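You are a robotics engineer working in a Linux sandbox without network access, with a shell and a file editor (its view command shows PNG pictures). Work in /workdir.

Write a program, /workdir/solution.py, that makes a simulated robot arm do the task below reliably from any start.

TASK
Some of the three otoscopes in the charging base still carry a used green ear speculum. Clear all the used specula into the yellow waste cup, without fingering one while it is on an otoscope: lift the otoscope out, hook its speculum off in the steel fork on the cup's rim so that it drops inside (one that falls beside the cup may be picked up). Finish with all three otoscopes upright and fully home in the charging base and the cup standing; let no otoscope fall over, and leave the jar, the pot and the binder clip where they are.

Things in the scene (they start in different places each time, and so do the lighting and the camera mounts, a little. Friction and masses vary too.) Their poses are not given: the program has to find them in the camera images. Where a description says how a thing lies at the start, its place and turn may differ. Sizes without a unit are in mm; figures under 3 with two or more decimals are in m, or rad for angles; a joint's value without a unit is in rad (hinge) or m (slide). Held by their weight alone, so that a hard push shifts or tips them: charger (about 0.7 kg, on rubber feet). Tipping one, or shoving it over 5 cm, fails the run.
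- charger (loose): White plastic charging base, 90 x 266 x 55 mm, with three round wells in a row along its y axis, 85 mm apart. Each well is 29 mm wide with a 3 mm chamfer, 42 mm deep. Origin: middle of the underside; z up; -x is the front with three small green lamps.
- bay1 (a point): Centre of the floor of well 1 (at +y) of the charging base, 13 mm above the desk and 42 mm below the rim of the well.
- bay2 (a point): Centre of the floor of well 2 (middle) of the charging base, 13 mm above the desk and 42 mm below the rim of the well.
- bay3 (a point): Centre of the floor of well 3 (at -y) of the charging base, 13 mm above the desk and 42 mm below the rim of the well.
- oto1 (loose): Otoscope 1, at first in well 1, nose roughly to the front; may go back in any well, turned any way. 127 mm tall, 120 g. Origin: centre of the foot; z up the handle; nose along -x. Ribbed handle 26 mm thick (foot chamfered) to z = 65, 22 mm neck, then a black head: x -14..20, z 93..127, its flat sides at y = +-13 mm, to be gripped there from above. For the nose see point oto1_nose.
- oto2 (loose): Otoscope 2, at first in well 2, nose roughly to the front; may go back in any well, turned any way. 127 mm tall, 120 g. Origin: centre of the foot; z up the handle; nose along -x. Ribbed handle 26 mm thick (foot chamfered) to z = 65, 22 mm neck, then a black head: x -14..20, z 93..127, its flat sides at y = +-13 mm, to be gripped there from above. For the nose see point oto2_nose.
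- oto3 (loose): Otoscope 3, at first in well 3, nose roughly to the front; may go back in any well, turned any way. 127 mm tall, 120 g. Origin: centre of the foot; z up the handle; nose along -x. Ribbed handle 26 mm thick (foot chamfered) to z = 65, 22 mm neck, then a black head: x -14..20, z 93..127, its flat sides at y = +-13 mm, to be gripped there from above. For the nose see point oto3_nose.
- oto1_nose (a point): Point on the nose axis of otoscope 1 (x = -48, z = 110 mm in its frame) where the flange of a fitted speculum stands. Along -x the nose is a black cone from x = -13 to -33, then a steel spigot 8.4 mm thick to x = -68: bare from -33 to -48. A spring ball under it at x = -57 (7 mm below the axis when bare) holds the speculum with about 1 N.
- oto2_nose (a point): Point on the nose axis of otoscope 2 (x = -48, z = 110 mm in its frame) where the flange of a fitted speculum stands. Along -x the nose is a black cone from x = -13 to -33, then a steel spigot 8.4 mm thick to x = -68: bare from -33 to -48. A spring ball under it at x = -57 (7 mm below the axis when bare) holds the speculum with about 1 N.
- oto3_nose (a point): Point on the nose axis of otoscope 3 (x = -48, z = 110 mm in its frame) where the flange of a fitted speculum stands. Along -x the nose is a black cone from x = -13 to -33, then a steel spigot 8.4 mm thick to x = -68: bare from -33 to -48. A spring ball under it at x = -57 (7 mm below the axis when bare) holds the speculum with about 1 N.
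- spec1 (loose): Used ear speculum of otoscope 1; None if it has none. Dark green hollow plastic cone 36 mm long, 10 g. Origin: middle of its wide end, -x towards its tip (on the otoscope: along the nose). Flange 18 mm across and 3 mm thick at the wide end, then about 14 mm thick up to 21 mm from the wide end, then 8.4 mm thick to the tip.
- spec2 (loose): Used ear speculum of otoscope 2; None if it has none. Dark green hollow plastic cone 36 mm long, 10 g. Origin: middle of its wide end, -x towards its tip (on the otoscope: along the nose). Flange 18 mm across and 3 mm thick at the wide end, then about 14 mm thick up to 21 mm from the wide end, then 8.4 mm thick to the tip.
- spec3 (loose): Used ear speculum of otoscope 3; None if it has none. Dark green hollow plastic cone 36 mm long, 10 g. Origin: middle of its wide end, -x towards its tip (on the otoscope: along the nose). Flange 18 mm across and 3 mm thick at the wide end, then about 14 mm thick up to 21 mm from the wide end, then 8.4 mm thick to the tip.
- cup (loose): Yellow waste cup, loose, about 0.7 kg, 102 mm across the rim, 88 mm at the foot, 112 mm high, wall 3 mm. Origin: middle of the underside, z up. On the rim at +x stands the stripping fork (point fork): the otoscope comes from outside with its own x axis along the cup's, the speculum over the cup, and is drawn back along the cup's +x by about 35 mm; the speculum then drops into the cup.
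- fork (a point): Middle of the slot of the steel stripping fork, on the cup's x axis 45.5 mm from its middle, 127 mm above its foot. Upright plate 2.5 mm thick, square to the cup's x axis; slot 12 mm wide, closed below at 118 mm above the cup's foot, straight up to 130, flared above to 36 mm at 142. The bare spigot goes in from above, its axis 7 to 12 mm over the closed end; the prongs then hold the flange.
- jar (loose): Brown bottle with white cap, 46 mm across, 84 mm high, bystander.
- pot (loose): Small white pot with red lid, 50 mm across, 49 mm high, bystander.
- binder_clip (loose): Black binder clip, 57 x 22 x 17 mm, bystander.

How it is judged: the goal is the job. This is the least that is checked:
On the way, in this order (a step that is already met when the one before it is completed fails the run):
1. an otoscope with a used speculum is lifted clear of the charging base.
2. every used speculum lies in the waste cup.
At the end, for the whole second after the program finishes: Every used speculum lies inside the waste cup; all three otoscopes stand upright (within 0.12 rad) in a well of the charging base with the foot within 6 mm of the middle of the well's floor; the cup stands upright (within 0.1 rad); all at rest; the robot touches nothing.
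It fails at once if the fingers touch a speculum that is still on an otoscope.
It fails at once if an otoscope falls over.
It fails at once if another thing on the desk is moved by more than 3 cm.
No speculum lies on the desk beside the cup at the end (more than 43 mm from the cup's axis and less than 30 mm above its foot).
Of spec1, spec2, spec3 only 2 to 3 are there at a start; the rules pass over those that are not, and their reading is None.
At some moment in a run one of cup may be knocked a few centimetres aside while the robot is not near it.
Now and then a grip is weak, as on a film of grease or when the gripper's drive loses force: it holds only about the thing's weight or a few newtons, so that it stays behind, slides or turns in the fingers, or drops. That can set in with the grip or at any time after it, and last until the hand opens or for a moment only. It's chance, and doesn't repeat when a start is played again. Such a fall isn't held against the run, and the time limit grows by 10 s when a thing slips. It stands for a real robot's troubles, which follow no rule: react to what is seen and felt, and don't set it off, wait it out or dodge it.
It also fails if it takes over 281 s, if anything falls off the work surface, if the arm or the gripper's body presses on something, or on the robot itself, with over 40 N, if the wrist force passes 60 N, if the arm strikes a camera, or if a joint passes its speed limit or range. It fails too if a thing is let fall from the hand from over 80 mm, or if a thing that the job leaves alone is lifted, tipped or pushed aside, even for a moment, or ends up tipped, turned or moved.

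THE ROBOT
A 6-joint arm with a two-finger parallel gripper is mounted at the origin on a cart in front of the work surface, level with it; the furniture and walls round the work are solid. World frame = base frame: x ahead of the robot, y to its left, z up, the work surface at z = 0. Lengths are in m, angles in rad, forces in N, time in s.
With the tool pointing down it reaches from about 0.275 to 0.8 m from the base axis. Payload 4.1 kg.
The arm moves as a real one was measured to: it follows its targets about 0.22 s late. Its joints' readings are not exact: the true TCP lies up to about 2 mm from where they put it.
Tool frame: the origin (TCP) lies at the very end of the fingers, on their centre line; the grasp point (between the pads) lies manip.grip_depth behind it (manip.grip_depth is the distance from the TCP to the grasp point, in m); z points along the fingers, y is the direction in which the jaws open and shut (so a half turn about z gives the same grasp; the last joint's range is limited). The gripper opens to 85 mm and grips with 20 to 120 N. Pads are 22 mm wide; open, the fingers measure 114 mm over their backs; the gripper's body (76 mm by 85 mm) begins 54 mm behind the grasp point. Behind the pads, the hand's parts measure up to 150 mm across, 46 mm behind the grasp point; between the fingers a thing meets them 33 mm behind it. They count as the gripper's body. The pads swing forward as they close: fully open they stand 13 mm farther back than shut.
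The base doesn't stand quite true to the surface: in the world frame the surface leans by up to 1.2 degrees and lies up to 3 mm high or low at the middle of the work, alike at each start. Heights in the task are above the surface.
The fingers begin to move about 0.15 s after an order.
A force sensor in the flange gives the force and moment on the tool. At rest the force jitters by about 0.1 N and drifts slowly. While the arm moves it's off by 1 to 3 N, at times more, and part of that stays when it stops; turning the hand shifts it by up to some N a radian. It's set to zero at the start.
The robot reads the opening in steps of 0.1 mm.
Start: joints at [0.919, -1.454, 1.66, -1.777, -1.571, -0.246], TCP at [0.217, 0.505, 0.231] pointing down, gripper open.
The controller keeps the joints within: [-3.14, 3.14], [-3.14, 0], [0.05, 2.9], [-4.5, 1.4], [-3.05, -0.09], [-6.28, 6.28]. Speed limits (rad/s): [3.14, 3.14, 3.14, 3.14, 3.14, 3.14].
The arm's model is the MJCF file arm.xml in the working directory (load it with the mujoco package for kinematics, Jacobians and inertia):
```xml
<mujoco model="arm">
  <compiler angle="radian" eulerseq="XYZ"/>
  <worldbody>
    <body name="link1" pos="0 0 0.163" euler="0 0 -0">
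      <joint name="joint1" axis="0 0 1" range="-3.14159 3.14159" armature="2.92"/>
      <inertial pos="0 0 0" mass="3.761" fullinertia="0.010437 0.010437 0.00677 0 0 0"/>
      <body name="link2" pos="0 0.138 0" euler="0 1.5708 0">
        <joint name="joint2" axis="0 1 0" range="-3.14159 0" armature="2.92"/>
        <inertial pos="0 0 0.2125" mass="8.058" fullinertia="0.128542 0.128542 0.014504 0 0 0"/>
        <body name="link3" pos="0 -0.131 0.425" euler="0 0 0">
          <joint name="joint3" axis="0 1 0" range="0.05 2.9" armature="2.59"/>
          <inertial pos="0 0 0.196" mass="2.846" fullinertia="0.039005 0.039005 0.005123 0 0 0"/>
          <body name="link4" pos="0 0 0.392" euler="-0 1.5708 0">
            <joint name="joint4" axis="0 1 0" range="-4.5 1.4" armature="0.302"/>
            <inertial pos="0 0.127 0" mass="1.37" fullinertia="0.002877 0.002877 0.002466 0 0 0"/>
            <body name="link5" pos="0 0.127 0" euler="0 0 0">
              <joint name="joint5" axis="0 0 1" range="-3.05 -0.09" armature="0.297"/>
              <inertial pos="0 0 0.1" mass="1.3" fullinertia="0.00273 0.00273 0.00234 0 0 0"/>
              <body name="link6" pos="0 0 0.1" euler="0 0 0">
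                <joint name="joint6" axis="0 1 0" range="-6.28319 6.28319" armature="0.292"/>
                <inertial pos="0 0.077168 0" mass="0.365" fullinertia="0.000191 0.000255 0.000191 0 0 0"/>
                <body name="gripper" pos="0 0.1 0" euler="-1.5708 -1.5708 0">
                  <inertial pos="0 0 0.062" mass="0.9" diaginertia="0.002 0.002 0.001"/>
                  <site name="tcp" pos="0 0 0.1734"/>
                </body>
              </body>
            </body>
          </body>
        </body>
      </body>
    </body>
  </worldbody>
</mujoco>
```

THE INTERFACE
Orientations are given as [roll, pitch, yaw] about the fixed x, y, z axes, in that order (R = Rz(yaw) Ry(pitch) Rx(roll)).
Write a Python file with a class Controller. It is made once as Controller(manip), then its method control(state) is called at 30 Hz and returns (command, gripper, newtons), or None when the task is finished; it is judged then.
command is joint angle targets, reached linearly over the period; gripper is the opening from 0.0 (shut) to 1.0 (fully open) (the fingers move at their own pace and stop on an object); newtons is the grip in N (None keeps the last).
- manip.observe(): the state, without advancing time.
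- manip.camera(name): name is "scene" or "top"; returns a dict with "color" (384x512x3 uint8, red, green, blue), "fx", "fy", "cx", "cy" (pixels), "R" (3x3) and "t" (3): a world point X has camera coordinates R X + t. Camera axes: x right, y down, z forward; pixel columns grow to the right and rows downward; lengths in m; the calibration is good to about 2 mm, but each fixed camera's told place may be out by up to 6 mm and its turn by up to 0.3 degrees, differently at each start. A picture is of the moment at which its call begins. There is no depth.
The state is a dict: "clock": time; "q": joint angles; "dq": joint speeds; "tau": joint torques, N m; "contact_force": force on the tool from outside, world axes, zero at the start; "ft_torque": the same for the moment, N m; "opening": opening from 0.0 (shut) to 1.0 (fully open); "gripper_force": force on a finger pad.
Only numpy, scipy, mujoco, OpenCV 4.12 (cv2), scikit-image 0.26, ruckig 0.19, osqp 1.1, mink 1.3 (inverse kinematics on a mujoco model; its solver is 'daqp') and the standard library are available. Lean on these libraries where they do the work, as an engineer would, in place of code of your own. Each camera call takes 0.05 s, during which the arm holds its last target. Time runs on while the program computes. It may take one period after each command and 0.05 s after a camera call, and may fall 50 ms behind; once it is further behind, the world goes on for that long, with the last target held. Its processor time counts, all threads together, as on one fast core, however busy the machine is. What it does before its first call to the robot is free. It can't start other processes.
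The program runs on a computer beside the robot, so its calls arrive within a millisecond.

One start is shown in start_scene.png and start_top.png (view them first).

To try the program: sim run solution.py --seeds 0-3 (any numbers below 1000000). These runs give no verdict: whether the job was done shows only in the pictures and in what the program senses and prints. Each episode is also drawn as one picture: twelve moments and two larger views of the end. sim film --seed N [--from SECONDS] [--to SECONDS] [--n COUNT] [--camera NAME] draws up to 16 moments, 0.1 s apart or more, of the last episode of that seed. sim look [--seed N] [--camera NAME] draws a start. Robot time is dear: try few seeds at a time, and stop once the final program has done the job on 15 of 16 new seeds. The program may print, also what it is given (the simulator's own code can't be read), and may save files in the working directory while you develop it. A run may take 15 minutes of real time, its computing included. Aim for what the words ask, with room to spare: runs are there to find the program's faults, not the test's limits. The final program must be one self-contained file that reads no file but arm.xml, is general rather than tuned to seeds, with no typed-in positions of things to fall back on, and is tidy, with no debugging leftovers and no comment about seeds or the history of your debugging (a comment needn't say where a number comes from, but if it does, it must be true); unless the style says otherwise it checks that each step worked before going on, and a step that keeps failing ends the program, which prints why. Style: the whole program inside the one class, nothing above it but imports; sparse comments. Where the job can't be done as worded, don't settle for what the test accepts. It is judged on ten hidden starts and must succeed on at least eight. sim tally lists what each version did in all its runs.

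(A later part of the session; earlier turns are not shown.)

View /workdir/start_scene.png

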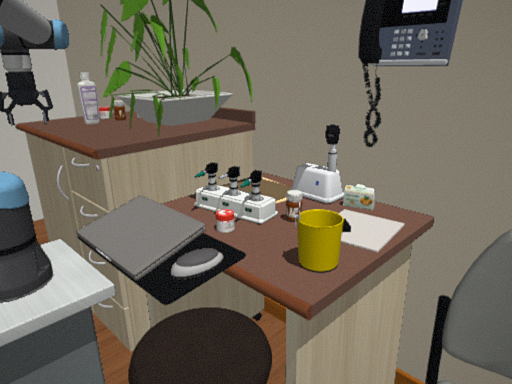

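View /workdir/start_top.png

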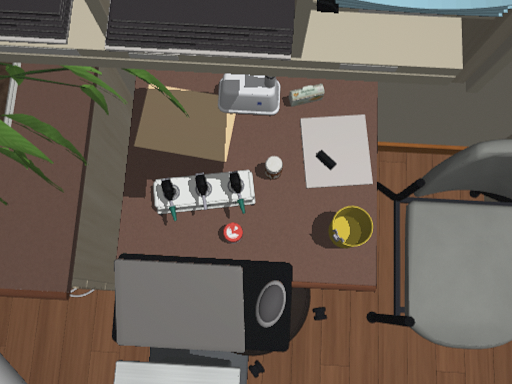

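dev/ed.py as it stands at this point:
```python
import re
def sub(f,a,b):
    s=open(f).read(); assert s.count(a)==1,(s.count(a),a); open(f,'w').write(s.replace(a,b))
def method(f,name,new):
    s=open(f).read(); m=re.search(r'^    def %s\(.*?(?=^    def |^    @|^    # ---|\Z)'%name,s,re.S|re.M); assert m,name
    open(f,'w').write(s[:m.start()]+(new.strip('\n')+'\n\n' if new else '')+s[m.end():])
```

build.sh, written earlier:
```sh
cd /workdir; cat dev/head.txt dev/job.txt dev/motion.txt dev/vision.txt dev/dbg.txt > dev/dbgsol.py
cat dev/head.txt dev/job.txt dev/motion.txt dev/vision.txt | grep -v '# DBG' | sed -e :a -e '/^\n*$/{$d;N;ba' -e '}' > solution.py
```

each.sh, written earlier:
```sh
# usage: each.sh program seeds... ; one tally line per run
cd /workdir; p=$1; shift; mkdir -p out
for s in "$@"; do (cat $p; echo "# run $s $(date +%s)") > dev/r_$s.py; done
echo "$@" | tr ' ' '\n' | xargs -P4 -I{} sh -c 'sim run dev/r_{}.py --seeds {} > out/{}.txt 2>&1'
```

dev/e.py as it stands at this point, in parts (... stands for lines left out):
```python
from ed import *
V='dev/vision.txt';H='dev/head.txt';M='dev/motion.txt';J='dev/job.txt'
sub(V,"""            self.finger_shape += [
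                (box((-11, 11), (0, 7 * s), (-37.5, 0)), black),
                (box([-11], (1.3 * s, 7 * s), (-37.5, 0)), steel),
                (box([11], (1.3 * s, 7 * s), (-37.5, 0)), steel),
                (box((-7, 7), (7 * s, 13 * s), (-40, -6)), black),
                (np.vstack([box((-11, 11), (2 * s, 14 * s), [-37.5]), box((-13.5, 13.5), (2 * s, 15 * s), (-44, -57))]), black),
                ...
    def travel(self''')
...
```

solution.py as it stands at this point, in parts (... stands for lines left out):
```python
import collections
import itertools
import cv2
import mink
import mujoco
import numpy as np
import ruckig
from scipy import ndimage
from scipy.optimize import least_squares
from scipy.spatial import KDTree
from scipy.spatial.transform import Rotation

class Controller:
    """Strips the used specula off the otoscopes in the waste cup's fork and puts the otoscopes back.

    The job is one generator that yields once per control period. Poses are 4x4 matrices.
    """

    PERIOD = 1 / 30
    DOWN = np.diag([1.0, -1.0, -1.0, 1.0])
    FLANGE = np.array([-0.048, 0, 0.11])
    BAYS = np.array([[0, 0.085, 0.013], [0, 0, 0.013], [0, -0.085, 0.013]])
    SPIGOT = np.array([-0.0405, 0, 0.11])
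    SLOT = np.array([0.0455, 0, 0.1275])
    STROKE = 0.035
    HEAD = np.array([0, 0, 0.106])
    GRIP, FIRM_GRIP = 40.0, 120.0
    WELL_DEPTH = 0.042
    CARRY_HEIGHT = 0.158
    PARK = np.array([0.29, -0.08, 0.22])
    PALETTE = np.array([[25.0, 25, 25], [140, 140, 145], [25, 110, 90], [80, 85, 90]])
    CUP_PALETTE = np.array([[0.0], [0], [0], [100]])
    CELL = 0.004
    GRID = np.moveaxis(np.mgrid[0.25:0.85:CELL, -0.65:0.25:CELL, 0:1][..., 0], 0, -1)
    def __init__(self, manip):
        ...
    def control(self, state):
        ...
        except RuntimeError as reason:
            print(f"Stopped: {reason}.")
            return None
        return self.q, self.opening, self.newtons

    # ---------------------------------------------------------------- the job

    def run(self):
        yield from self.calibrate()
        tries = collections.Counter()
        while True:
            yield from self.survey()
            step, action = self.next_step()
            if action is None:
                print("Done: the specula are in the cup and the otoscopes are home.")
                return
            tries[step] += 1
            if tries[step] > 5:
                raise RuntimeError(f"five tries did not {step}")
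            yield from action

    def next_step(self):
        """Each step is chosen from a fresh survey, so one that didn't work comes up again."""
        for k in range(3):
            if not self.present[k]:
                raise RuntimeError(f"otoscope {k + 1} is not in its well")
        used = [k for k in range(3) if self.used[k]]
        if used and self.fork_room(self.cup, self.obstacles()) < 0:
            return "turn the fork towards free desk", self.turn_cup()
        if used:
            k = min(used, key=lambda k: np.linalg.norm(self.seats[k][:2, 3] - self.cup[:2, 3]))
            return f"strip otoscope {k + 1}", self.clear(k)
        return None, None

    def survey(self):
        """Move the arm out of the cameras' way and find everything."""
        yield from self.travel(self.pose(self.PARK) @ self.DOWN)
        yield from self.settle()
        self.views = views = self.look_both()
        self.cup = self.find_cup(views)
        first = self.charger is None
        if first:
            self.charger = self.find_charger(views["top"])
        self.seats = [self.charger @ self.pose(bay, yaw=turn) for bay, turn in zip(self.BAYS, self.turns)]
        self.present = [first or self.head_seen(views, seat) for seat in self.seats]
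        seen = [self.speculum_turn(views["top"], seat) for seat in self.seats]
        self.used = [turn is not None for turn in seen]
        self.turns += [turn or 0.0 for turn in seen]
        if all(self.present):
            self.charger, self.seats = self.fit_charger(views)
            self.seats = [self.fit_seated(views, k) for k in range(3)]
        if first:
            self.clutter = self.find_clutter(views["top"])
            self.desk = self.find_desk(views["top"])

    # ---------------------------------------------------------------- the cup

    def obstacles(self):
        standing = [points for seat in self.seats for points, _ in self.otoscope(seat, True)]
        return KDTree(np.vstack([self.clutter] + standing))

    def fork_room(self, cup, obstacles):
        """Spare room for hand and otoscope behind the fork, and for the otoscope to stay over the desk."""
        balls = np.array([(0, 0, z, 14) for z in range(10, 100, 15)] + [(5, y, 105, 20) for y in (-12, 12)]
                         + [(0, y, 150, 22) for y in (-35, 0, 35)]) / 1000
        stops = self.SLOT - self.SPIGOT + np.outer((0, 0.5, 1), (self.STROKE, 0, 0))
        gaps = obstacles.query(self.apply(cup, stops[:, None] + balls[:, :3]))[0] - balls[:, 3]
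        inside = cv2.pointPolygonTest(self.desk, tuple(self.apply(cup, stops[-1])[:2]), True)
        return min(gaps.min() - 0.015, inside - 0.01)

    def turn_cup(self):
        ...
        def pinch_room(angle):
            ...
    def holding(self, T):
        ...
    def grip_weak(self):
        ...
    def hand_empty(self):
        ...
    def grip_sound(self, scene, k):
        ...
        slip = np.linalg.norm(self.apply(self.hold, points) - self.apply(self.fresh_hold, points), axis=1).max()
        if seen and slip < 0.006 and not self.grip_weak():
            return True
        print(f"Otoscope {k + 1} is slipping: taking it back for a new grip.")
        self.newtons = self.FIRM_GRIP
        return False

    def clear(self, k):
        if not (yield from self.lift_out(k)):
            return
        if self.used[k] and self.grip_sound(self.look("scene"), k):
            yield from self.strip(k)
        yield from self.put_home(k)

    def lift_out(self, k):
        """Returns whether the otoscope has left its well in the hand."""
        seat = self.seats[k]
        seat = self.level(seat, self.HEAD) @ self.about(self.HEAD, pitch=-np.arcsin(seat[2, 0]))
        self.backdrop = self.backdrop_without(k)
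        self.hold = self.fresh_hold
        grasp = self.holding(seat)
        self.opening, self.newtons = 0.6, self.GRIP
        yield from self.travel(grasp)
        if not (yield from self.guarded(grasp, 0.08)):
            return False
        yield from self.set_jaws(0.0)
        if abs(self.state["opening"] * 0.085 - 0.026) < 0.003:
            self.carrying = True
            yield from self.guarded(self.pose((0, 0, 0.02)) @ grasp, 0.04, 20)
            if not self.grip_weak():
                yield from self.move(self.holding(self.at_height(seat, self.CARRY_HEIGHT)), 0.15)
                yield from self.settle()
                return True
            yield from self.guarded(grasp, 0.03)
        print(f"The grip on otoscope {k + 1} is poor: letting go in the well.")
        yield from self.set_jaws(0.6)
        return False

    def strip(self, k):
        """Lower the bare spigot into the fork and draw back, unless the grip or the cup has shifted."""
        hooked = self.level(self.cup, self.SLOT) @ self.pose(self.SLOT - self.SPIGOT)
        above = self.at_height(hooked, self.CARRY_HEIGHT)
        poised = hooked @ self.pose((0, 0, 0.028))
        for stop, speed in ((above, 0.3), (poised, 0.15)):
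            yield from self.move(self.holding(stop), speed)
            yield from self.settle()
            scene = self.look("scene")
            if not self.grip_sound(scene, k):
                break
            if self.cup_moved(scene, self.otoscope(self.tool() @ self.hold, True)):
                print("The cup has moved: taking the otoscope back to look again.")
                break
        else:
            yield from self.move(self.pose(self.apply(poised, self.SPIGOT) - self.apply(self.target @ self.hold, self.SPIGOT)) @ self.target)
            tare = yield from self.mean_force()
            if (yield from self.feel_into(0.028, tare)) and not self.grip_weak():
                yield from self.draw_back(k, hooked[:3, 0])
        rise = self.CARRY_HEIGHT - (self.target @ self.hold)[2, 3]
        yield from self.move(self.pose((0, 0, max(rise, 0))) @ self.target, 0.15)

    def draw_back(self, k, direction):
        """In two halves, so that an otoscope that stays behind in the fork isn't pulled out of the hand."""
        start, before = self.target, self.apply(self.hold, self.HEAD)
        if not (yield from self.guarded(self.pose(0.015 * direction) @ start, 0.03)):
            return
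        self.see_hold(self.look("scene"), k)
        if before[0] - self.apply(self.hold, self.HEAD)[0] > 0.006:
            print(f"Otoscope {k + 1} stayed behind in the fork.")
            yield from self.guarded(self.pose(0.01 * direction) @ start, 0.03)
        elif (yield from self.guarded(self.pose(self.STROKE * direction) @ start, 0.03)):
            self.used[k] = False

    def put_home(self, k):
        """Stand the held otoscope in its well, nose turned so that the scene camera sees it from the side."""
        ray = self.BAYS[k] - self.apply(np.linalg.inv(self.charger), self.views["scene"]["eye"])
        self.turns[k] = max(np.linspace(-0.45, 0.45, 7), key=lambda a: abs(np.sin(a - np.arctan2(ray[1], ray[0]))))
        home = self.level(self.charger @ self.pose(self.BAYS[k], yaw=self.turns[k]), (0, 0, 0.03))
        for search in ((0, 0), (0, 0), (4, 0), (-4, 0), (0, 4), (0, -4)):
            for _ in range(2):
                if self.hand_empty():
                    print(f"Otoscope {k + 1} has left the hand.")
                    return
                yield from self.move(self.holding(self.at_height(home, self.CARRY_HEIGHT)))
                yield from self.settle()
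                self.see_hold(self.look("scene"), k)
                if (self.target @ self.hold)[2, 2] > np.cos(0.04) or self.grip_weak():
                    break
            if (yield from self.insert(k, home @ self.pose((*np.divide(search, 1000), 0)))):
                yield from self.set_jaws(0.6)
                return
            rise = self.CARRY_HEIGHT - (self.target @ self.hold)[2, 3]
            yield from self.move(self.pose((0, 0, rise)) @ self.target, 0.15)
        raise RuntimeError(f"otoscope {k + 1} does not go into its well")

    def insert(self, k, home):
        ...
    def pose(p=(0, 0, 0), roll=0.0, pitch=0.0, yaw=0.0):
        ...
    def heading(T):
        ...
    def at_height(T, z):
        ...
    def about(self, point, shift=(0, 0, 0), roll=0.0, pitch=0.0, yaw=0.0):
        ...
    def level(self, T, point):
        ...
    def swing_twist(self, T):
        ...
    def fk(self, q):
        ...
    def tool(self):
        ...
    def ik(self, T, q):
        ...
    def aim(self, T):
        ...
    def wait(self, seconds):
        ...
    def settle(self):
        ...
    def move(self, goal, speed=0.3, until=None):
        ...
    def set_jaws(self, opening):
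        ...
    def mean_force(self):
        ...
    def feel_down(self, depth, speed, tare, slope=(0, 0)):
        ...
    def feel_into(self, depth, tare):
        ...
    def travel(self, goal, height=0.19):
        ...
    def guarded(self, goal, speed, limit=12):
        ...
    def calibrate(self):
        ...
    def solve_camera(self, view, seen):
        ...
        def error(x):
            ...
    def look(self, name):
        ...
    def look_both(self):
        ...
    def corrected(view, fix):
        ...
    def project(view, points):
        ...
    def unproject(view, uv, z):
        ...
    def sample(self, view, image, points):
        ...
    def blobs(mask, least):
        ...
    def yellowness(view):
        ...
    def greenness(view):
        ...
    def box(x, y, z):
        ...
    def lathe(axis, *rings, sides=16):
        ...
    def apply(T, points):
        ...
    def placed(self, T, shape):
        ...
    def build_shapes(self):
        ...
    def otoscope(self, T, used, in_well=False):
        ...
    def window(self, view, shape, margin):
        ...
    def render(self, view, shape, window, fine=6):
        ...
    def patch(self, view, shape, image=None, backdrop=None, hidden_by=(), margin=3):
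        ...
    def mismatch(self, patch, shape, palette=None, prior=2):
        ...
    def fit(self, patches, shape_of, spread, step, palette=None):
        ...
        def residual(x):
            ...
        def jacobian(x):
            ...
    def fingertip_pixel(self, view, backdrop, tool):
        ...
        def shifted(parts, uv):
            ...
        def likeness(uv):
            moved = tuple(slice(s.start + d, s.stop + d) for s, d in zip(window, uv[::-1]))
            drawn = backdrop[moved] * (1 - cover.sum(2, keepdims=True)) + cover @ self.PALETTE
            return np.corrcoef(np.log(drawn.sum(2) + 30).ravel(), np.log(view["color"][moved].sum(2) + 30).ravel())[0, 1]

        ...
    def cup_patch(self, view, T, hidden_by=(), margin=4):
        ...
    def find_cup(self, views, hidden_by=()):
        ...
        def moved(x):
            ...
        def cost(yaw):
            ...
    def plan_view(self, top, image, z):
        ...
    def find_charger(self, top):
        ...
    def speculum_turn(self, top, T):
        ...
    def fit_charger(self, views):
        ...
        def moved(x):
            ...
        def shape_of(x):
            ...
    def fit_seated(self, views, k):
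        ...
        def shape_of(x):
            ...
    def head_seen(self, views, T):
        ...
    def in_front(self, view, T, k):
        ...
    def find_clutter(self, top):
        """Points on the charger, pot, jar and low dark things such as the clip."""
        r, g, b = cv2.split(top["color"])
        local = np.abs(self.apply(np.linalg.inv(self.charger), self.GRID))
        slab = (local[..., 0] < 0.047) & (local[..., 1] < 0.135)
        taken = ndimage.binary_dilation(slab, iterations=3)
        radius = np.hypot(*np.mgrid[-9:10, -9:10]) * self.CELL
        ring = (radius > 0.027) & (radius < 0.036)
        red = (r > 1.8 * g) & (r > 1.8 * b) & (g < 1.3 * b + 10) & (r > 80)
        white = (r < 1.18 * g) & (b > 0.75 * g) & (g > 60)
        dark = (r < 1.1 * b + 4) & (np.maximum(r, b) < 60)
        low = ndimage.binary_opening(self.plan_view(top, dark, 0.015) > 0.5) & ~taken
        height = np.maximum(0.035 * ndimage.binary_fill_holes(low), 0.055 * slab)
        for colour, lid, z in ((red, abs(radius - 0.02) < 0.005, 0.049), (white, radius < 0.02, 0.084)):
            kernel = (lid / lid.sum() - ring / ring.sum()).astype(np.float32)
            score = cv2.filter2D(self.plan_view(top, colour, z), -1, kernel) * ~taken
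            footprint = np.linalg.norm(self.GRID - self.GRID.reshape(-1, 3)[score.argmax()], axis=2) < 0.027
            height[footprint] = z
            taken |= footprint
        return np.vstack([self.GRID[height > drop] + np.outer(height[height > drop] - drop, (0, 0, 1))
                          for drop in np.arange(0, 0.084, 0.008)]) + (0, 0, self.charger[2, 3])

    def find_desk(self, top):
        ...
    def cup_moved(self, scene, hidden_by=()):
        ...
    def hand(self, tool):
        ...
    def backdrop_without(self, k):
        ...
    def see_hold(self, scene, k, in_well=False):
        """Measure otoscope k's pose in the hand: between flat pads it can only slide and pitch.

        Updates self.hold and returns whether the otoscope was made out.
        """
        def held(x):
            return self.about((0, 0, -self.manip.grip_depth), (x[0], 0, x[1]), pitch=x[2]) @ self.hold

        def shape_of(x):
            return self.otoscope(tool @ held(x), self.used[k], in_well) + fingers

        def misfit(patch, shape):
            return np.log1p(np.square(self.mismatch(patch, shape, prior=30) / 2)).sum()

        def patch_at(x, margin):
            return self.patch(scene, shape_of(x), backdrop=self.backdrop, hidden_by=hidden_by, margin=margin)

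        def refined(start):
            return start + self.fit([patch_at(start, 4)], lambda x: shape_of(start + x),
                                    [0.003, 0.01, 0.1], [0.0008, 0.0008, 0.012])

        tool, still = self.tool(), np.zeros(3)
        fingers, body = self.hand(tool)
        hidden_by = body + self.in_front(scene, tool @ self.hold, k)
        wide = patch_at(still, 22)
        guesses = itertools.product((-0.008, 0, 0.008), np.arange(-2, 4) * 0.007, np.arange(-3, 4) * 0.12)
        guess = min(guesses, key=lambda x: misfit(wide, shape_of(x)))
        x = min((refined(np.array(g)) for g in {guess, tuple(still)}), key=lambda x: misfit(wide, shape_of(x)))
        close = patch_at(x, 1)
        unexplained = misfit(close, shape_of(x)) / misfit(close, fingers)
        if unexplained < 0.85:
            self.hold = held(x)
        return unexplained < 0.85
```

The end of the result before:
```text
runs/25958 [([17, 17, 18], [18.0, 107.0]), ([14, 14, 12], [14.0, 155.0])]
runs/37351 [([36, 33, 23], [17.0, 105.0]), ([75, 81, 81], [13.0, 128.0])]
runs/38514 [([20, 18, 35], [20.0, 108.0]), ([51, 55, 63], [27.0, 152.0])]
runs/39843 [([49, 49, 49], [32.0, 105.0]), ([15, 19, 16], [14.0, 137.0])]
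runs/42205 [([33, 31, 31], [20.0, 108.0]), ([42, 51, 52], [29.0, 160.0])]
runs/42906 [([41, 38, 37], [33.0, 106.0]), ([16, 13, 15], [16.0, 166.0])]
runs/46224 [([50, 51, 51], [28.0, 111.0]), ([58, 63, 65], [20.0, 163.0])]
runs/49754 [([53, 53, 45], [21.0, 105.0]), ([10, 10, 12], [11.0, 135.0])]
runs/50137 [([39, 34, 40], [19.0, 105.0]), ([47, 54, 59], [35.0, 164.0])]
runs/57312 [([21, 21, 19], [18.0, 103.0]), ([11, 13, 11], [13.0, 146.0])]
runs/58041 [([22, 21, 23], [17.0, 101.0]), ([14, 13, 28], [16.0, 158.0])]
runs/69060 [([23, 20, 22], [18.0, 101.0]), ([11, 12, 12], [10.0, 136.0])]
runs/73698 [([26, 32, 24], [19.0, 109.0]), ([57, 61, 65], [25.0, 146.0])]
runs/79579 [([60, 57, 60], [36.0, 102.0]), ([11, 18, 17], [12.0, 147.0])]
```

```bash
cd /workdir; sim film --seed 15 --from 36.9 --to 38.1 --n 12 --camera scene; python -c "
import numpy as np; np.set_printoptions(suppress=True,linewidth=200,precision=3,threshold=99999)
L=np.load('runs/79579/log.npy'); print(L[(L[:,0]>35.5)&(L[:,0]<38.2)][::3])"; ls -t pics | head -1
```

```text
picture: /workdir/pics/part_1_15.png
[[35.508 -1.711  1.805  3.762  0.729  0.3    0.228  2.95  27.664  0.    25.     0.42  -0.389  0.092]
 [35.608 -1.363  1.896  3.811  0.753  0.294  0.228  2.95  27.732  0.    25.     0.42  -0.388  0.092]
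 [35.708 -1.658  1.704  3.903  0.77   0.294  0.224  2.95  27.769  0.    25.     0.42  -0.388  0.092]
 [35.808 -1.624  1.334  3.968  0.775  0.273  0.229  2.95  27.81   0.    25.     0.42  -0.388  0.092]
 [35.908 -1.567  1.754  3.899  0.782  0.263  0.236  2.95  27.844  0.    25.     0.42  -0.388  0.092]
 [36.008 -1.392  1.762  4.126  0.78   0.251  0.23   2.95  27.864  0.    25.     0.42  -0.388  0.092]
 [36.108 -1.414  1.773  4.266  0.784  0.251  0.231  2.95  27.874  0.    25.     0.42  -0.388  0.092]
 [36.208 -1.504  1.777  3.946  0.777  0.249  0.245  2.95  27.878  0.    25.     0.42  -0.388  0.092]
 [36.308 -1.657  1.687  4.17   0.774  0.243  0.246  2.95  27.882  0.28  25.     0.42  -0.388  0.092]
 [36.408  0.5   -0.409  1.532 -0.017 -0.1   -0.002  4.425  0.525  0.28  25.     0.42  -0.388  0.092]
 [36.508 -0.246 -0.149 -0.024  0.069  0.073  0.001 18.722  0.     0.28  25.     0.42  -0.388  0.092]
 [36.608 -0.188 -0.453  0.393  0.068  0.06   0.003 23.828  0.     0.28  25.     0.42  -0.388  0.092]
 [36.708 -0.174 -0.449  0.323  0.069  0.066 -0.004 23.828  0.     0.28  25.     0.42  -0.388  0.092]
 [36.808 -0.397 -0.504  0.583  0.072  0.065  0.012 23.828  0.     0.28  25.     0.42  -0.388  0.092]
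 [36.908  0.063 -0.126  0.076  0.07   0.063  0.002 23.828  0.     0.28  25.     0.42  -0.388  0.096]
 [37.008 -0.31  -0.27  -0.386  0.057  0.074 -0.007 23.828  0.     0.28  25.     0.42  -0.388  0.106]
 [37.108 -0.238  0.214 -0.323  0.061  0.073  0.002 23.828  0.     0.28  25.     0.42  -0.388  0.121]
 [37.208  0.019  0.306 -0.794  0.053  0.074 -0.005 23.828  0.     0.28  25.     0.42  -0.388  0.136]
 [37.308 -0.07  -0.542 -0.547  0.049  0.074 -0.002 23.828  0.     0.28  25.     0.42  -0.388  0.151]
 [37.408 -0.024 -0.368  0.044  0.048  0.072 -0.003 23.828  0.     0.28  25.     0.42  -0.388  0.165]
 [37.508  0.387  0.511  0.242  0.055  0.069  0.003 23.828  0.     0.28  25.     0.42  -0.388  0.179]
 [37.608  0.806  0.066  0.552  0.046  0.084 -0.007 23.828  0.     0.28  25.     0.42  -0.388  0.188]
 [37.708  0.547 -0.397  0.595  0.049  0.059 -0.    23.828  0.     0.28  25.     0.42  -0.388  0.19 ]
 [37.808  0.197 -0.387  0.269  0.055  0.082 -0.015 23.828  0.     0.28  25.     0.42  -0.388  0.19 ]
 [37.908  0.409 -0.137  0.382  0.052  0.066  0.002 23.828  0.     0.28  25.     0.419 -0.387  0.19 ]
 [38.008  0.458 -1.08  -0.116  0.004  0.057 -0.009 23.828  0.     0.28  25.     0.416 -0.379  0.191]
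 [38.108  0.467 -1.322  0.561 -0.007  0.043 -0.015 23.828  0.     0.28  25.     0.41  -0.365  0.192]]
part_1_15.png
```

View /workdir/pics/part_1_15.png

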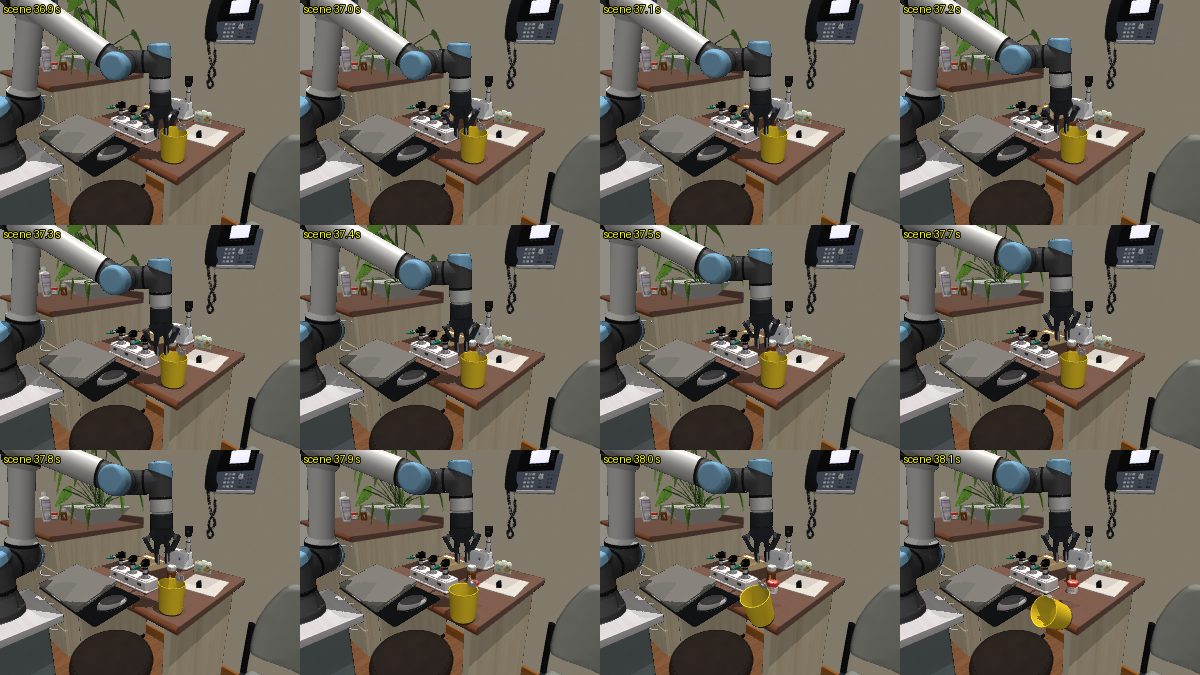

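```bash
cd /workdir; cat > dev/e.py <<'E'
from ed import *
V='dev/vision.txt';H='dev/head.txt';M='dev/motion.txt';J='dev/job.txt'
method(V,'head_seen','''
    def head_shades(self, views):
        """Brightness, per well and camera, where the black head of a seated otoscope belongs."""
        points = self.box((-4, 4), (-3, 3), (107, 115))
        return np.array([[np.median(self.sample(view, view["color"][..., 0], self.apply(seat, points)))
                          for view in views.values()] for seat in self.seats])

    def find_strays(self, views):
        """Poses of specula that lie on the desk: green patches that weren't there at the start."""
        top, scene = views["top"], views["scene"]
        known = sum((self.otoscope(s, used) for s, used in zip(self.seats, self.used)),
                    self.placed(self.cup, self.cup_shape))
        covered = self.render(top, known, tuple(slice(0, n) for n in top["color"].shape[:2]), 1).sum(2) > 0.1
        strays = []
        for blob in self.blobs((self.greenness(top) > 0.15) & ~ndimage.binary_dilation(covered | self.old_green), 18):
            points = self.unproject(top, blob, self.cup[2, 3] + 0.007)
            middle = points.mean(0)
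            at_nose_height = self.unproject(top, blob, self.charger[2, 3] + 0.123)
            on_nose = np.median(self.sample(scene, self.greenness(scene), at_nose_height)) > 0.1
            if not on_nose and cv2.pointPolygonTest(self.desk, tuple(middle[:2]), False) > 0:
                axis = np.linalg.svd(points - middle, full_matrices=False)[2][0]
                strays.append(self.pose(middle, yaw=np.arctan2(axis[1], axis[0])))
        return strays
''')
sub(V,"[0.003, 0.01, 0.1], [0.0008, 0.0008, 0.012])","[0.001 if side_on else 1e-5, 0.01, 0.1], [0.0008, 0.0008, 0.012])")
sub(V,"""        fingers, body = self.hand(tool)
""","""        # Looking along the nose, a slide in that direction can't be seen.
        ray = tool[:3, 3] - scene["eye"]
        side_on = abs(ray @ tool[:3, 1]) > 0.45 * np.linalg.norm(ray)
        fingers, body = self.hand(tool)
""")
sub(V,"guesses = itertools.product((-0.008, 0, 0.008), np.arange(-2, 4) * 0.007, np.arange(-3, 4) * 0.12)","""guesses = itertools.product((-0.008, 0, 0.008) if side_on else (0,),
                                    np.arange(-2, 4) * 0.007, np.arange(-3, 4) * 0.12)""")
sub(V,"(np.maximum(r, b) < 60)","(r < max(self.black[0] + 10, 50))")
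sub(V,"""            return np.corrcoef(np.log(drawn.sum(2) + 30).ravel(), np.log(view["color"][moved].sum(2) + 30).ravel())[0, 1]""","""            return np.corrcoef([np.log(image.sum(2) + 30).ravel() for image in (drawn, view["color"][moved])])[0, 1]""")
method(J,'run','''
    def run(self):
        yield from self.calibrate()
        tries = collections.Counter()
        while True:
            yield from self.survey()
            step, action = self.next_step()
            if action is None:
                print("Done: no speculum is left on an otoscope or on the desk, and the otoscopes are home.")
                return
            tries[step] += 1
            if tries[step] > self.TRIES:
                raise RuntimeError(f"{self.TRIES} tries failed to {step}")
            self.dbg("STEP", step)  # DBG
            yield from action
''')
method(J,'next_step','''
    def next_step(self):
        """Each step is chosen from a fresh survey, so one that didn't work comes up again."""
        used = [k for k in range(3) if self.used[k]]
        if used:
            obstacles = self.obstacles()
            gap, to_edge = self.fork_room(self.cup, obstacles)
            if (gap < 0.015 or to_edge < 0.01) and (plan := self.plan_turn(obstacles)):
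                return "turn the fork towards free desk", self.turn_cup(*plan)
            if gap < 0.005:
                raise RuntimeError("there is no room behind the fork and none to turn the cup")
            k = min(used, key=lambda k: np.linalg.norm(self.seats[k][:2, 3] - self.cup[:2, 3]))
            return f"strip otoscope {k + 1}", self.handle_otoscope(k)
        for k, (seat, bay) in enumerate(zip(self.seats, self.BAYS)):
            if seat[2, 3] - self.apply(self.charger, bay)[2] > 0.004:
                return f"seat otoscope {k + 1}", self.handle_otoscope(k)
        if strays := self.find_strays(self.views):
            return "pick a speculum off the desk", self.bin_stray(strays[0])
        return None, None
''')
method(J,'survey','''
    def survey(self):
        """Move the arm out of the cameras' way and find everything."""
        yield from self.travel(self.pose(self.PARK) @ self.DOWN)
        yield from self.settle()
        self.views = views = self.look_both()
        self.cup = self.find_cup(views)
        first = self.charger is None
        if first:
            self.charger = self.find_charger(views["top"])
        self.seats = [self.charger @ self.pose(bay, yaw=turn) for bay, turn in zip(self.BAYS, self.turns)]
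        if not first:
            for k in np.flatnonzero((self.head_shades(views) > self.black + 35).any(1)):
                raise RuntimeError(f"otoscope {k + 1} is not in its well")
        seen = [self.speculum_turn(views["top"], seat) for seat in self.seats]
        self.used = [turn is not None for turn in seen]
        self.turns += [turn or 0.0 for turn in seen]
        self.charger, self.seats = self.fit_charger(views)
        self.seats = [self.fit_seated(views, k) for k in range(3)]
        if first:
            self.black = self.head_shades(views).max(0)
            self.clutter = self.find_clutter(views["top"])
            self.desk = self.find_desk(views["top"])
            self.old_green = self.greenness(views["top"]) > 0.1
        self.dbg("cup", self.cup, "charger", self.charger, self.used, (self.head_shades(views) - self.black).max(0), np.array([(np.linalg.inv(self.charger) @ s)[2, 3] * 1000 - 13 for s in self.seats]), pic=(views["top"], self.placed(self.cup, self.cup_shape[1:])), data=views)  # DBG
''')
sub(J,'"""Spare room for hand and otoscope behind the fork, and for the otoscope to stay over the desk."""','"""The least gap round hand and otoscope while stripping, and their distance from the desk\'s edge."""')
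sub(J,"""        inside = cv2.pointPolygonTest(self.desk, tuple(self.apply(cup, stops[-1])[:2]), True)
        return min(gaps.min() - 0.015, inside - 0.01)""","""        return gaps.min(), cv2.pointPolygonTest(self.desk, tuple(self.apply(cup, stops[-1])[:2]), True)""")
method(J,'turn_cup','''
    def finger_room(self, tool, obstacles):
        """The least gap round the fingers when they are about a third open."""
        balls = np.array([(0, s * y, z, r) for s in (-1, 1)
                          for y, z, r in ((20, -10, 14), (20, -28, 14), (35, -58, 20), (45, -95, 30))]) / 1000
        return (obstacles.query(self.apply(tool, balls[:, :3]))[0] - balls[:, 3]).min()

    def plan_turn(self, obstacles):
        """The cup's pose, a pinch on its rim and the turn that makes room behind the fork, or None."""
        def merit(turn):
            return min(*self.fork_room(cup @ self.pose(yaw=turn), obstacles), 0.045) - 0.005 * abs(turn)

        def room(pinch):
            return min(self.finger_room(on_the_way @ pinch, obstacles) for on_the_way in path)

        cup = self.level(self.cup, (0, 0, 0.1))
        on_wall = self.pose((0.0482, 0, 0.092), pitch=0.0625) @ self.DOWN @ self.pose(yaw=np.pi / 2)
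        pinches = [self.pose(yaw=angle) @ on_wall for angle in np.arange(1.0, 2 * np.pi - 1.0, 0.15)]
        wanted = max(np.arange(-3.1, 3.15, 0.1), key=merit)
        for turn in (wanted, wanted / 2):
            path = [cup @ self.pose(yaw=angle) for angle in np.linspace(0, turn, 15)]
            pinch = max(pinches, key=room)
            if room(pinch) > 0.008 and abs(turn) > 0.04:
                self.dbg("turn", turn, room(pinch), *self.fork_room(self.cup, obstacles))  # DBG
                return cup, pinch @ self.pose(yaw=np.pi * ((path[7] @ pinch)[0, 0] < 0)), turn
        return None

    def turn_cup(self, cup, pinch, turn):
        """Pinch the rim and slide the cup round its own axis."""
        grasp = cup @ pinch
        self.opening, self.newtons = 0.28, 25.0
        yield from self.travel(grasp)
        yield from self.guarded(self.pose((0, 0, 0.035)) @ grasp, 0.1)
        if self.cup_moved(self.look("scene")) or not (yield from self.guarded(grasp, 0.04)):
            return
        yield from self.set_jaws(0.0)
        tare = yield from self.mean_force()
        for s in np.linspace(0, np.pi, round((0.8 + 1.3 * abs(turn)) / self.PERIOD)):
            self.aim(cup @ self.pose(yaw=turn * (1 - np.cos(s)) / 2) @ pinch)
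            yield
            if np.linalg.norm(self.state["contact_force"] - tare) > 30 or self.grip_weak():
                break
        self.yaw = self.swing_twist(self.target)[1]
        yield from self.settle()
        yield from self.set_jaws(0.28)

    def bin_stray(self, stray):
        """Pick a speculum off the desk and let go of it low inside the cup."""
        wall = self.apply(self.cup, self.lathe(2, *((z, 44 + z / 16) for z in range(0, 113, 8)), sides=40))
        obstacles = KDTree(np.vstack([self.obstacles().data, wall]))
        grasps = [stray @ self.pose((0, 0, -0.004), yaw=turn) @ self.DOWN for turn in (0, -0.3, 0.3, -0.6, 0.6)]
        grasp = next((g for g in grasps if self.finger_room(g, obstacles) > 0.004), None)
        if grasp is None:
            raise RuntimeError("a speculum lies where the fingers cannot reach it")
        self.opening, self.newtons = 0.36, 20.0
        yield from self.travel(grasp)
        for above, speed in ((0.02, 0.06), (0.0, 0.02)):
            if not (yield from self.guarded(self.pose((0, 0, above)) @ grasp, speed, 8)):
                return
        yield from self.set_jaws(0.0)
        if self.state["opening"] > 0.05 and not self.grip_weak():
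            release = self.cup @ self.pose((-0.003, 0, 0.07)) @ self.DOWN
            yield from self.travel(release)
            yield from self.guarded(self.at_height(release, 0.15), 0.1)
            if self.cup_moved(self.look("scene")):
                release = grasp
                yield from self.travel(release)
            yield from self.guarded(release, 0.04, 8)
        yield from self.set_jaws(self.state["opening"] + 0.1)
''')
sub(J,"def clear(self, k)","def handle_otoscope(self, k)")
sub(H,"    PERIOD = 1 / 30\n","    PERIOD = 1 / 30\n    TRIES = 7\n")
method(J,'draw_back','''
    def draw_back(self, k, direction):
        """In two parts, so that an otoscope that stays behind in the fork isn't pulled out of the hand."""
        start, before = self.target, self.apply(self.hold, self.HEAD)
        free = yield from self.guarded(self.pose(0.012 * direction) @ start, 0.03)
        self.see_hold(self.look("scene"), k)
        if not free or self.grip_weak() or before[0] - self.apply(self.hold, self.HEAD)[0] > 0.0045:
            print(f"Otoscope {k + 1} does not follow the hand out of the fork.")
            yield from self.guarded(self.pose(-0.003 * direction) @ self.target, 0.03)
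        elif (yield from self.guarded(self.pose(self.STROKE * direction) @ start, 0.03)):
            self.used[k] = False
''')
sub(J,"self.turns[k] = max(np.linspace","turn = max(np.linspace")
sub(J,"yaw=self.turns[k])","yaw=turn)")
sub(J,"""                yield from self.set_jaws(0.6)
                return
            rise = self.CARRY_HEIGHT - (self.target @ self.hold)[2, 3]
            yield from self.move(self.pose((0, 0, rise)) @ self.target, 0.15)
""","""                self.turns[k] = turn
                yield from self.set_jaws(0.6)
                return
            yield from self.rise()
""")
sub(J,"""        rise = self.CARRY_HEIGHT - (self.target @ self.hold)[2, 3]
        yield from self.move(self.pose((0, 0, max(rise, 0))) @ self.target, 0.15)
""","""        yield from self.rise()

    def rise(self):
        height = self.CARRY_HEIGHT - (self.target @ self.hold)[2, 3]
        yield from self.move(self.pose((0, 0, max(height, 0))) @ self.target, 0.15)
""")
sub(J,"""            yield from self.move(self.pose(self.apply(poised, self.SPIGOT) - self.apply(self.target @ self.hold, self.SPIGOT)) @ self.target)
""","""            miss = self.apply(poised, self.SPIGOT) - self.apply(self.target @ self.hold, self.SPIGOT)
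            yield from self.move(self.pose(miss) @ self.target)
""")
sub(J,"""has left the hand.")
""","""has left the hand.")
                    yield from self.set_jaws(0.6)
""")
E
python dev/e.py; sh dev/build.sh
# fault-injection variant: first speculum is stripped the wrong way round so that it falls on the desk
(cat dev/dbgsol.py; cat <<'E'
_strip = Controller.strip
def _s(s, k):
    if not hasattr(s, "once"):
        s.once = 1; real = s.cup; s.cup = real @ s.about(s.SLOT, yaw=np.pi); cm, sh = s.cup_moved, s.see_hold
        s.cup_moved = lambda *a: False; s.see_hold = lambda *a: True
        yield from _strip(s, k)
        s.cup, s.cup_moved, s.see_hold = real, cm, sh
    else: yield from _strip(s, k)
Controller.strip = _s
Controller.STROKE = 0.033
E
) > dev/stray.py; sim run dev/stray.py --seeds 18 > out/stray18.txt & sim run dev/stray.py --seeds 19 > out/stray19.txt & sh dev/each.sh dev/dbgsol.py 12 14; wait; grep -hvE 'cupshift |^1 run' out/14.txt; grep -hvE ' hold | cupshift |^1 run' out/12.txt out/stray*.txt
```

```text
seed 14: ran (139.37 s, 9.99 s of it while the program computed)
  peaks (forces smoothed over 0.04 s; joint_speed as a share of its limit): {'wrist_N': 20.09, 'joint_speed': 0.59}
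  printed:
    tag 73698
    top 4 0.16
    scene 4 0.07
    26.5 cup [565.5, -418.2, 1.8][-0.3, -0.2, -12.3] charger [610.7, -101.9, 0.8][-0.2, 0.0, 6.1] [True, True, True] [0.0, 0.0] [-0.11, -0.2, 0.15]
    26.5 turn 0.8000 0.1310 -0.0070 -0.0276
    26.5 STEP turn the fork towards free desk
    40.1 cup [565.7, -419.7, 1.7][-0.4, -0.0, 32.9] charger [610.6, -101.8, 0.9][-0.2, 0.0, 6.2] [True, True, True] [-0.64, -0.04] [-0.11, -0.11, 0.22]
    40.1 STEP strip otoscope 3
    48.1 hold [-1.8, -0.1, 0.1] 0.2400
    50.2 hold [-0.0, -0.5, 2.0] 0.3000
    52.1 hold [-0.0, -0.3, 0.6] 0.2000
    56.1 hold [0.0, -2.5, 2.9] 0.1400
    60.9 hold [1.0, 3.2, -5.9] 0.2400
    62.4 hold [0.0, 0.3, -0.5] 0.3400
    68.9 hold [-0.4, 0.1, -0.0] 0.3400
    68.9 home [0.3, -0.02, -0.18] [0.69, 0.0, -0.28] [0.26, -0.01, 52.72] [-1.76, 0.55, 4.52]
    72.9 cup [565.8, -419.7, 1.7][-0.3, 0.0, 34.5] charger [610.0, -101.8, 0.5][-0.2, -0.0, 5.6] [True, True, False] [-0.85, -1.11] [0.38, 0.01, 0.12]
    72.9 STEP strip otoscope 2
    81.2 hold [-2.0, -1.4, 1.4] 0.4300
    83.5 hold [-0.0, -0.0, 0.5] 0.3100
    85.4 hold [-0.0, -0.2, 0.8] 0.2000
    88.7 hold [0.0, -2.2, 3.0] 0.1600
    93.6 hold [-0.2, 2.4, -4.5] 0.2900
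    95.0 hold [0.1, 0.0, 0.0] 0.2500
    100.8 hold [0.8, 3.0, -2.0] 0.3200
    100.8 home [0.41, -0.02, 1.23] [1.04, -0.01, -1.75] [-0.7, -0.02, 51.27] [-1.19, 0.78, 4.77]
    104.7 cup [565.8, -419.7, 1.7][-0.3, 0.0, 33.2] charger [609.6, -102.0, 0.5][-0.3, -0.0, 5.7] [True, False, False] [1.89, -1.96] [0.29, 0.55, 0.01]
    104.7 STEP strip otoscope 1
    112.5 hold [-1.6, -1.1, 1.0] 0.3100
    115.2 hold [-0.0, -0.1, 2.0] 0.2900
    117.1 hold [0.0, 0.0, 0.0] 0.2100
    121.1 hold [-0.0, -2.5, 2.7] 0.1500
    126.2 hold [-0.5, 2.6, -4.8] 0.3700
    127.6 hold [-0.1, -0.6, 0.5] 0.3300
    133.1 hold [1.7, 2.5, -2.1] 0.3100
    133.1 home [0.47, 0.15, 2.06] [1.15, 0.11, -0.44] [-0.28, 0.13, 52.58] [-0.39, 0.64, 4.04]
    137.1 cup [565.7, -419.6, 1.8][-0.3, 0.1, 33.0] charger [609.8, -102.0, 0.7][-0.2, 0.0, 5.8] [False, False, False] [2.86, -0.98] [0.1, 0.37, 0.05]
    Done: no speculum is left on an otoscope or on the desk, and the otoscopes are home.
    real 290
seed 14 drawn, picture: /workdir/pics/film_41_14.png
seed 12: ran (134.86 s, 8.86 s of it while the program computed)
  peaks (forces smoothed over 0.04 s; joint_speed as a share of its limit): {'wrist_N': 24.63, 'joint_speed': 0.66}
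  printed:
    tag 37351
    top 4 0.12
    scene 4 0.15
    26.5 cup [496.7, -377.9, 1.3][0.0, 0.8, 158.5] charger [557.8, -19.9, 0.2][0.1, 0.0, 24.7] [True, True, True] [0.0, 0.0] [-0.03, 0.23, -0.05]
    26.5 turn -1.1000 0.1342 0.0414 0.0035
    26.5 STEP turn the fork towards free desk
    41.4 cup [499.2, -376.1, 1.0][-0.8, -0.2, 94.6] charger [558.7, -19.2, 0.3][0.2, -0.0, 24.8] [True, True, True] [0.19, -1.11] [-0.18, 0.11, 0.02]
    41.4 STEP strip otoscope 3
    67.3 home [-1.62, -0.66, 1.76] [2.18, -0.6, 0.43] [0.49, -0.63, 53.45] [-3.03, -0.13, 5.57]
    71.2 cup [499.2, -376.1, 1.1][-0.8, -0.2, 94.7] charger [558.4, -20.4, 0.5][-0.3, -0.0, 24.5] [True, True, False] [-0.23, -1.69] [0.26, -0.04, 0.0]
    71.2 STEP strip otoscope 2
    97.7 home [0.12, -0.03, 0.72] [1.9, -0.02, -0.58] [-0.7, -0.02, 52.48] [-0.24, -0.12, 2.57]
    101.5 cup [498.6, -376.5, 1.4][-0.4, 0.0, 96.5] charger [557.9, -20.5, 0.6][-0.3, -0.0, 24.5] [True, False, False] [-0.58, -1.53] [0.07, 0.07, -0.22]
    101.5 STEP strip otoscope 1
    128.8 home [0.18, -0.0, 0.55] [3.21, 0.01, -1.27] [0.53, 0.0, 51.8] [-2.48, 0.5, 6.02]
    132.6 cup [499.2, -375.9, 1.2][-0.8, -0.3, 94.5] charger [558.3, -20.8, 0.3][-0.3, -0.0, 24.5] [False, False, False] [1.04, -1.46] [0.31, 0.13, -0.23]
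    Done: no speculum is left on an otoscope or on the desk, and the otoscopes are home.
    real 347
seed 12 drawn, picture: /workdir/pics/film_42_12.png
seed 18: ran (90.43 s, 5.02 s of it while the program computed)
  peaks (forces smoothed over 0.04 s; joint_speed as a share of its limit): {'wrist_N': 19.43, 'joint_speed': 0.59}
  printed:
    tag 42205
    top 4 0.2
    scene 4 0.15
    26.5 cup [547.2, -417.5, 0.8][-0.4, -0.2, 51.4] charger [578.8, -110.1, 0.5][0.1, 0.0, 2.4] [True, True, False] [0.0, 0.0] [-0.3, 0.11, 0.25]
    26.5 STEP strip otoscope 2
    54.4 home [0.39, -0.01, 0.52] [1.68, -0.01, -0.14] [1.03, -0.01, 52.87] [0.1, -0.53, 2.67]
    58.1 cup [547.3, -417.5, 0.6][-0.5, -0.2, 51.0] charger [578.1, -110.6, 0.3][-0.1, -0.0, 2.1] [True, False, False] [-0.53, 2.85] [-0.02, 0.33, 0.05]
    58.1 STEP strip otoscope 1
    84.4 home [0.44, 0.08, 1.13] [2.77, 0.06, 0.06] [0.96, 0.07, 53.09] [-0.49, 0.12, 4.34]
    88.2 cup [547.2, -417.5, 0.8][-0.4, -0.2, 51.2] charger [578.8, -111.1, 0.4][-0.2, -0.0, 2.3] [False, False, False] [4.57, 1.39] [0.04, 0.28, 0.03]
    88.2 STEP pick a speculum off the desk
    Stopped: a speculum lies where the fingers cannot reach it.
    real 207
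seed 18 drawn, picture: /workdir/pics/film_40_18.png
seed 19: ran (140.84 s, 7.74 s of it while the program computed)
  peaks (forces smoothed over 0.04 s; joint_speed as a share of its limit): {'wrist_N': 19.68, 'joint_speed': 0.59}
  printed:
    tag 49754
    top 4 0.11
    scene 4 0.07
    26.5 cup [548.9, -361.6, 0.9][0.2, -0.6, -43.3] charger [577.5, -153.4, 0.2][0.0, -0.0, -15.1] [True, True, True] [0.0, 0.0] [-0.05, 0.17, -0.18]
    26.5 STEP strip otoscope 3
    54.6 home [0.39, 0.04, 0.08] [0.52, 0.03, -0.64] [-2.46, 0.04, 52.45] [0.05, -0.25, 3.27]
    58.5 cup [548.9, -361.6, 0.9][0.2, -0.5, -43.9] charger [578.0, -153.1, -0.2][-0.0, -0.0, -15.0] [True, True, False] [-0.47, 2.45] [0.25, 0.49, -0.05]
    58.5 STEP strip otoscope 2
    84.9 home [0.28, 0.1, 1.4] [-1.78, 0.07, -0.07] [-3.98, 0.09, 52.97] [0.58, -0.02, 2.63]
    88.8 cup [548.9, -361.6, 1.0][0.2, -0.5, -44.2] charger [577.6, -153.1, -0.1][0.0, -0.0, -14.8] [True, False, False] [-0.39, 4.67] [-0.01, 1.01, -0.17]
    88.8 STEP strip otoscope 1
    115.5 home [1.76, 0.15, 1.37] [0.33, 0.09, -0.21] [-0.33, 0.12, 52.8] [-0.37, 0.06, 4.14]
    119.3 cup [548.8, -361.6, 1.0][0.2, -0.5, -44.1] charger [577.5, -152.9, -0.1][0.1, -0.0, -14.4] [False, False, False] [-0.5, 8.11] [0.24, 1.02, 0.03]
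    119.3 STEP pick a speculum off the desk
    138.6 cup [548.9, -361.6, 1.1][0.2, -0.5, -43.7] charger [577.5, -153.0, -0.1][0.1, -0.0, -14.5] [False, False, False] [-1.0, 6.87] [0.3, 0.89, -0.0]
    Done: no speculum is left on an otoscope or on the desk, and the otoscopes are home.
    real 344
seed 19 drawn, picture: /workdir/pics/film_39_19.png
```

View /workdir/runs/49754/sheet.jpg

View /workdir/pics/film_40_18.png

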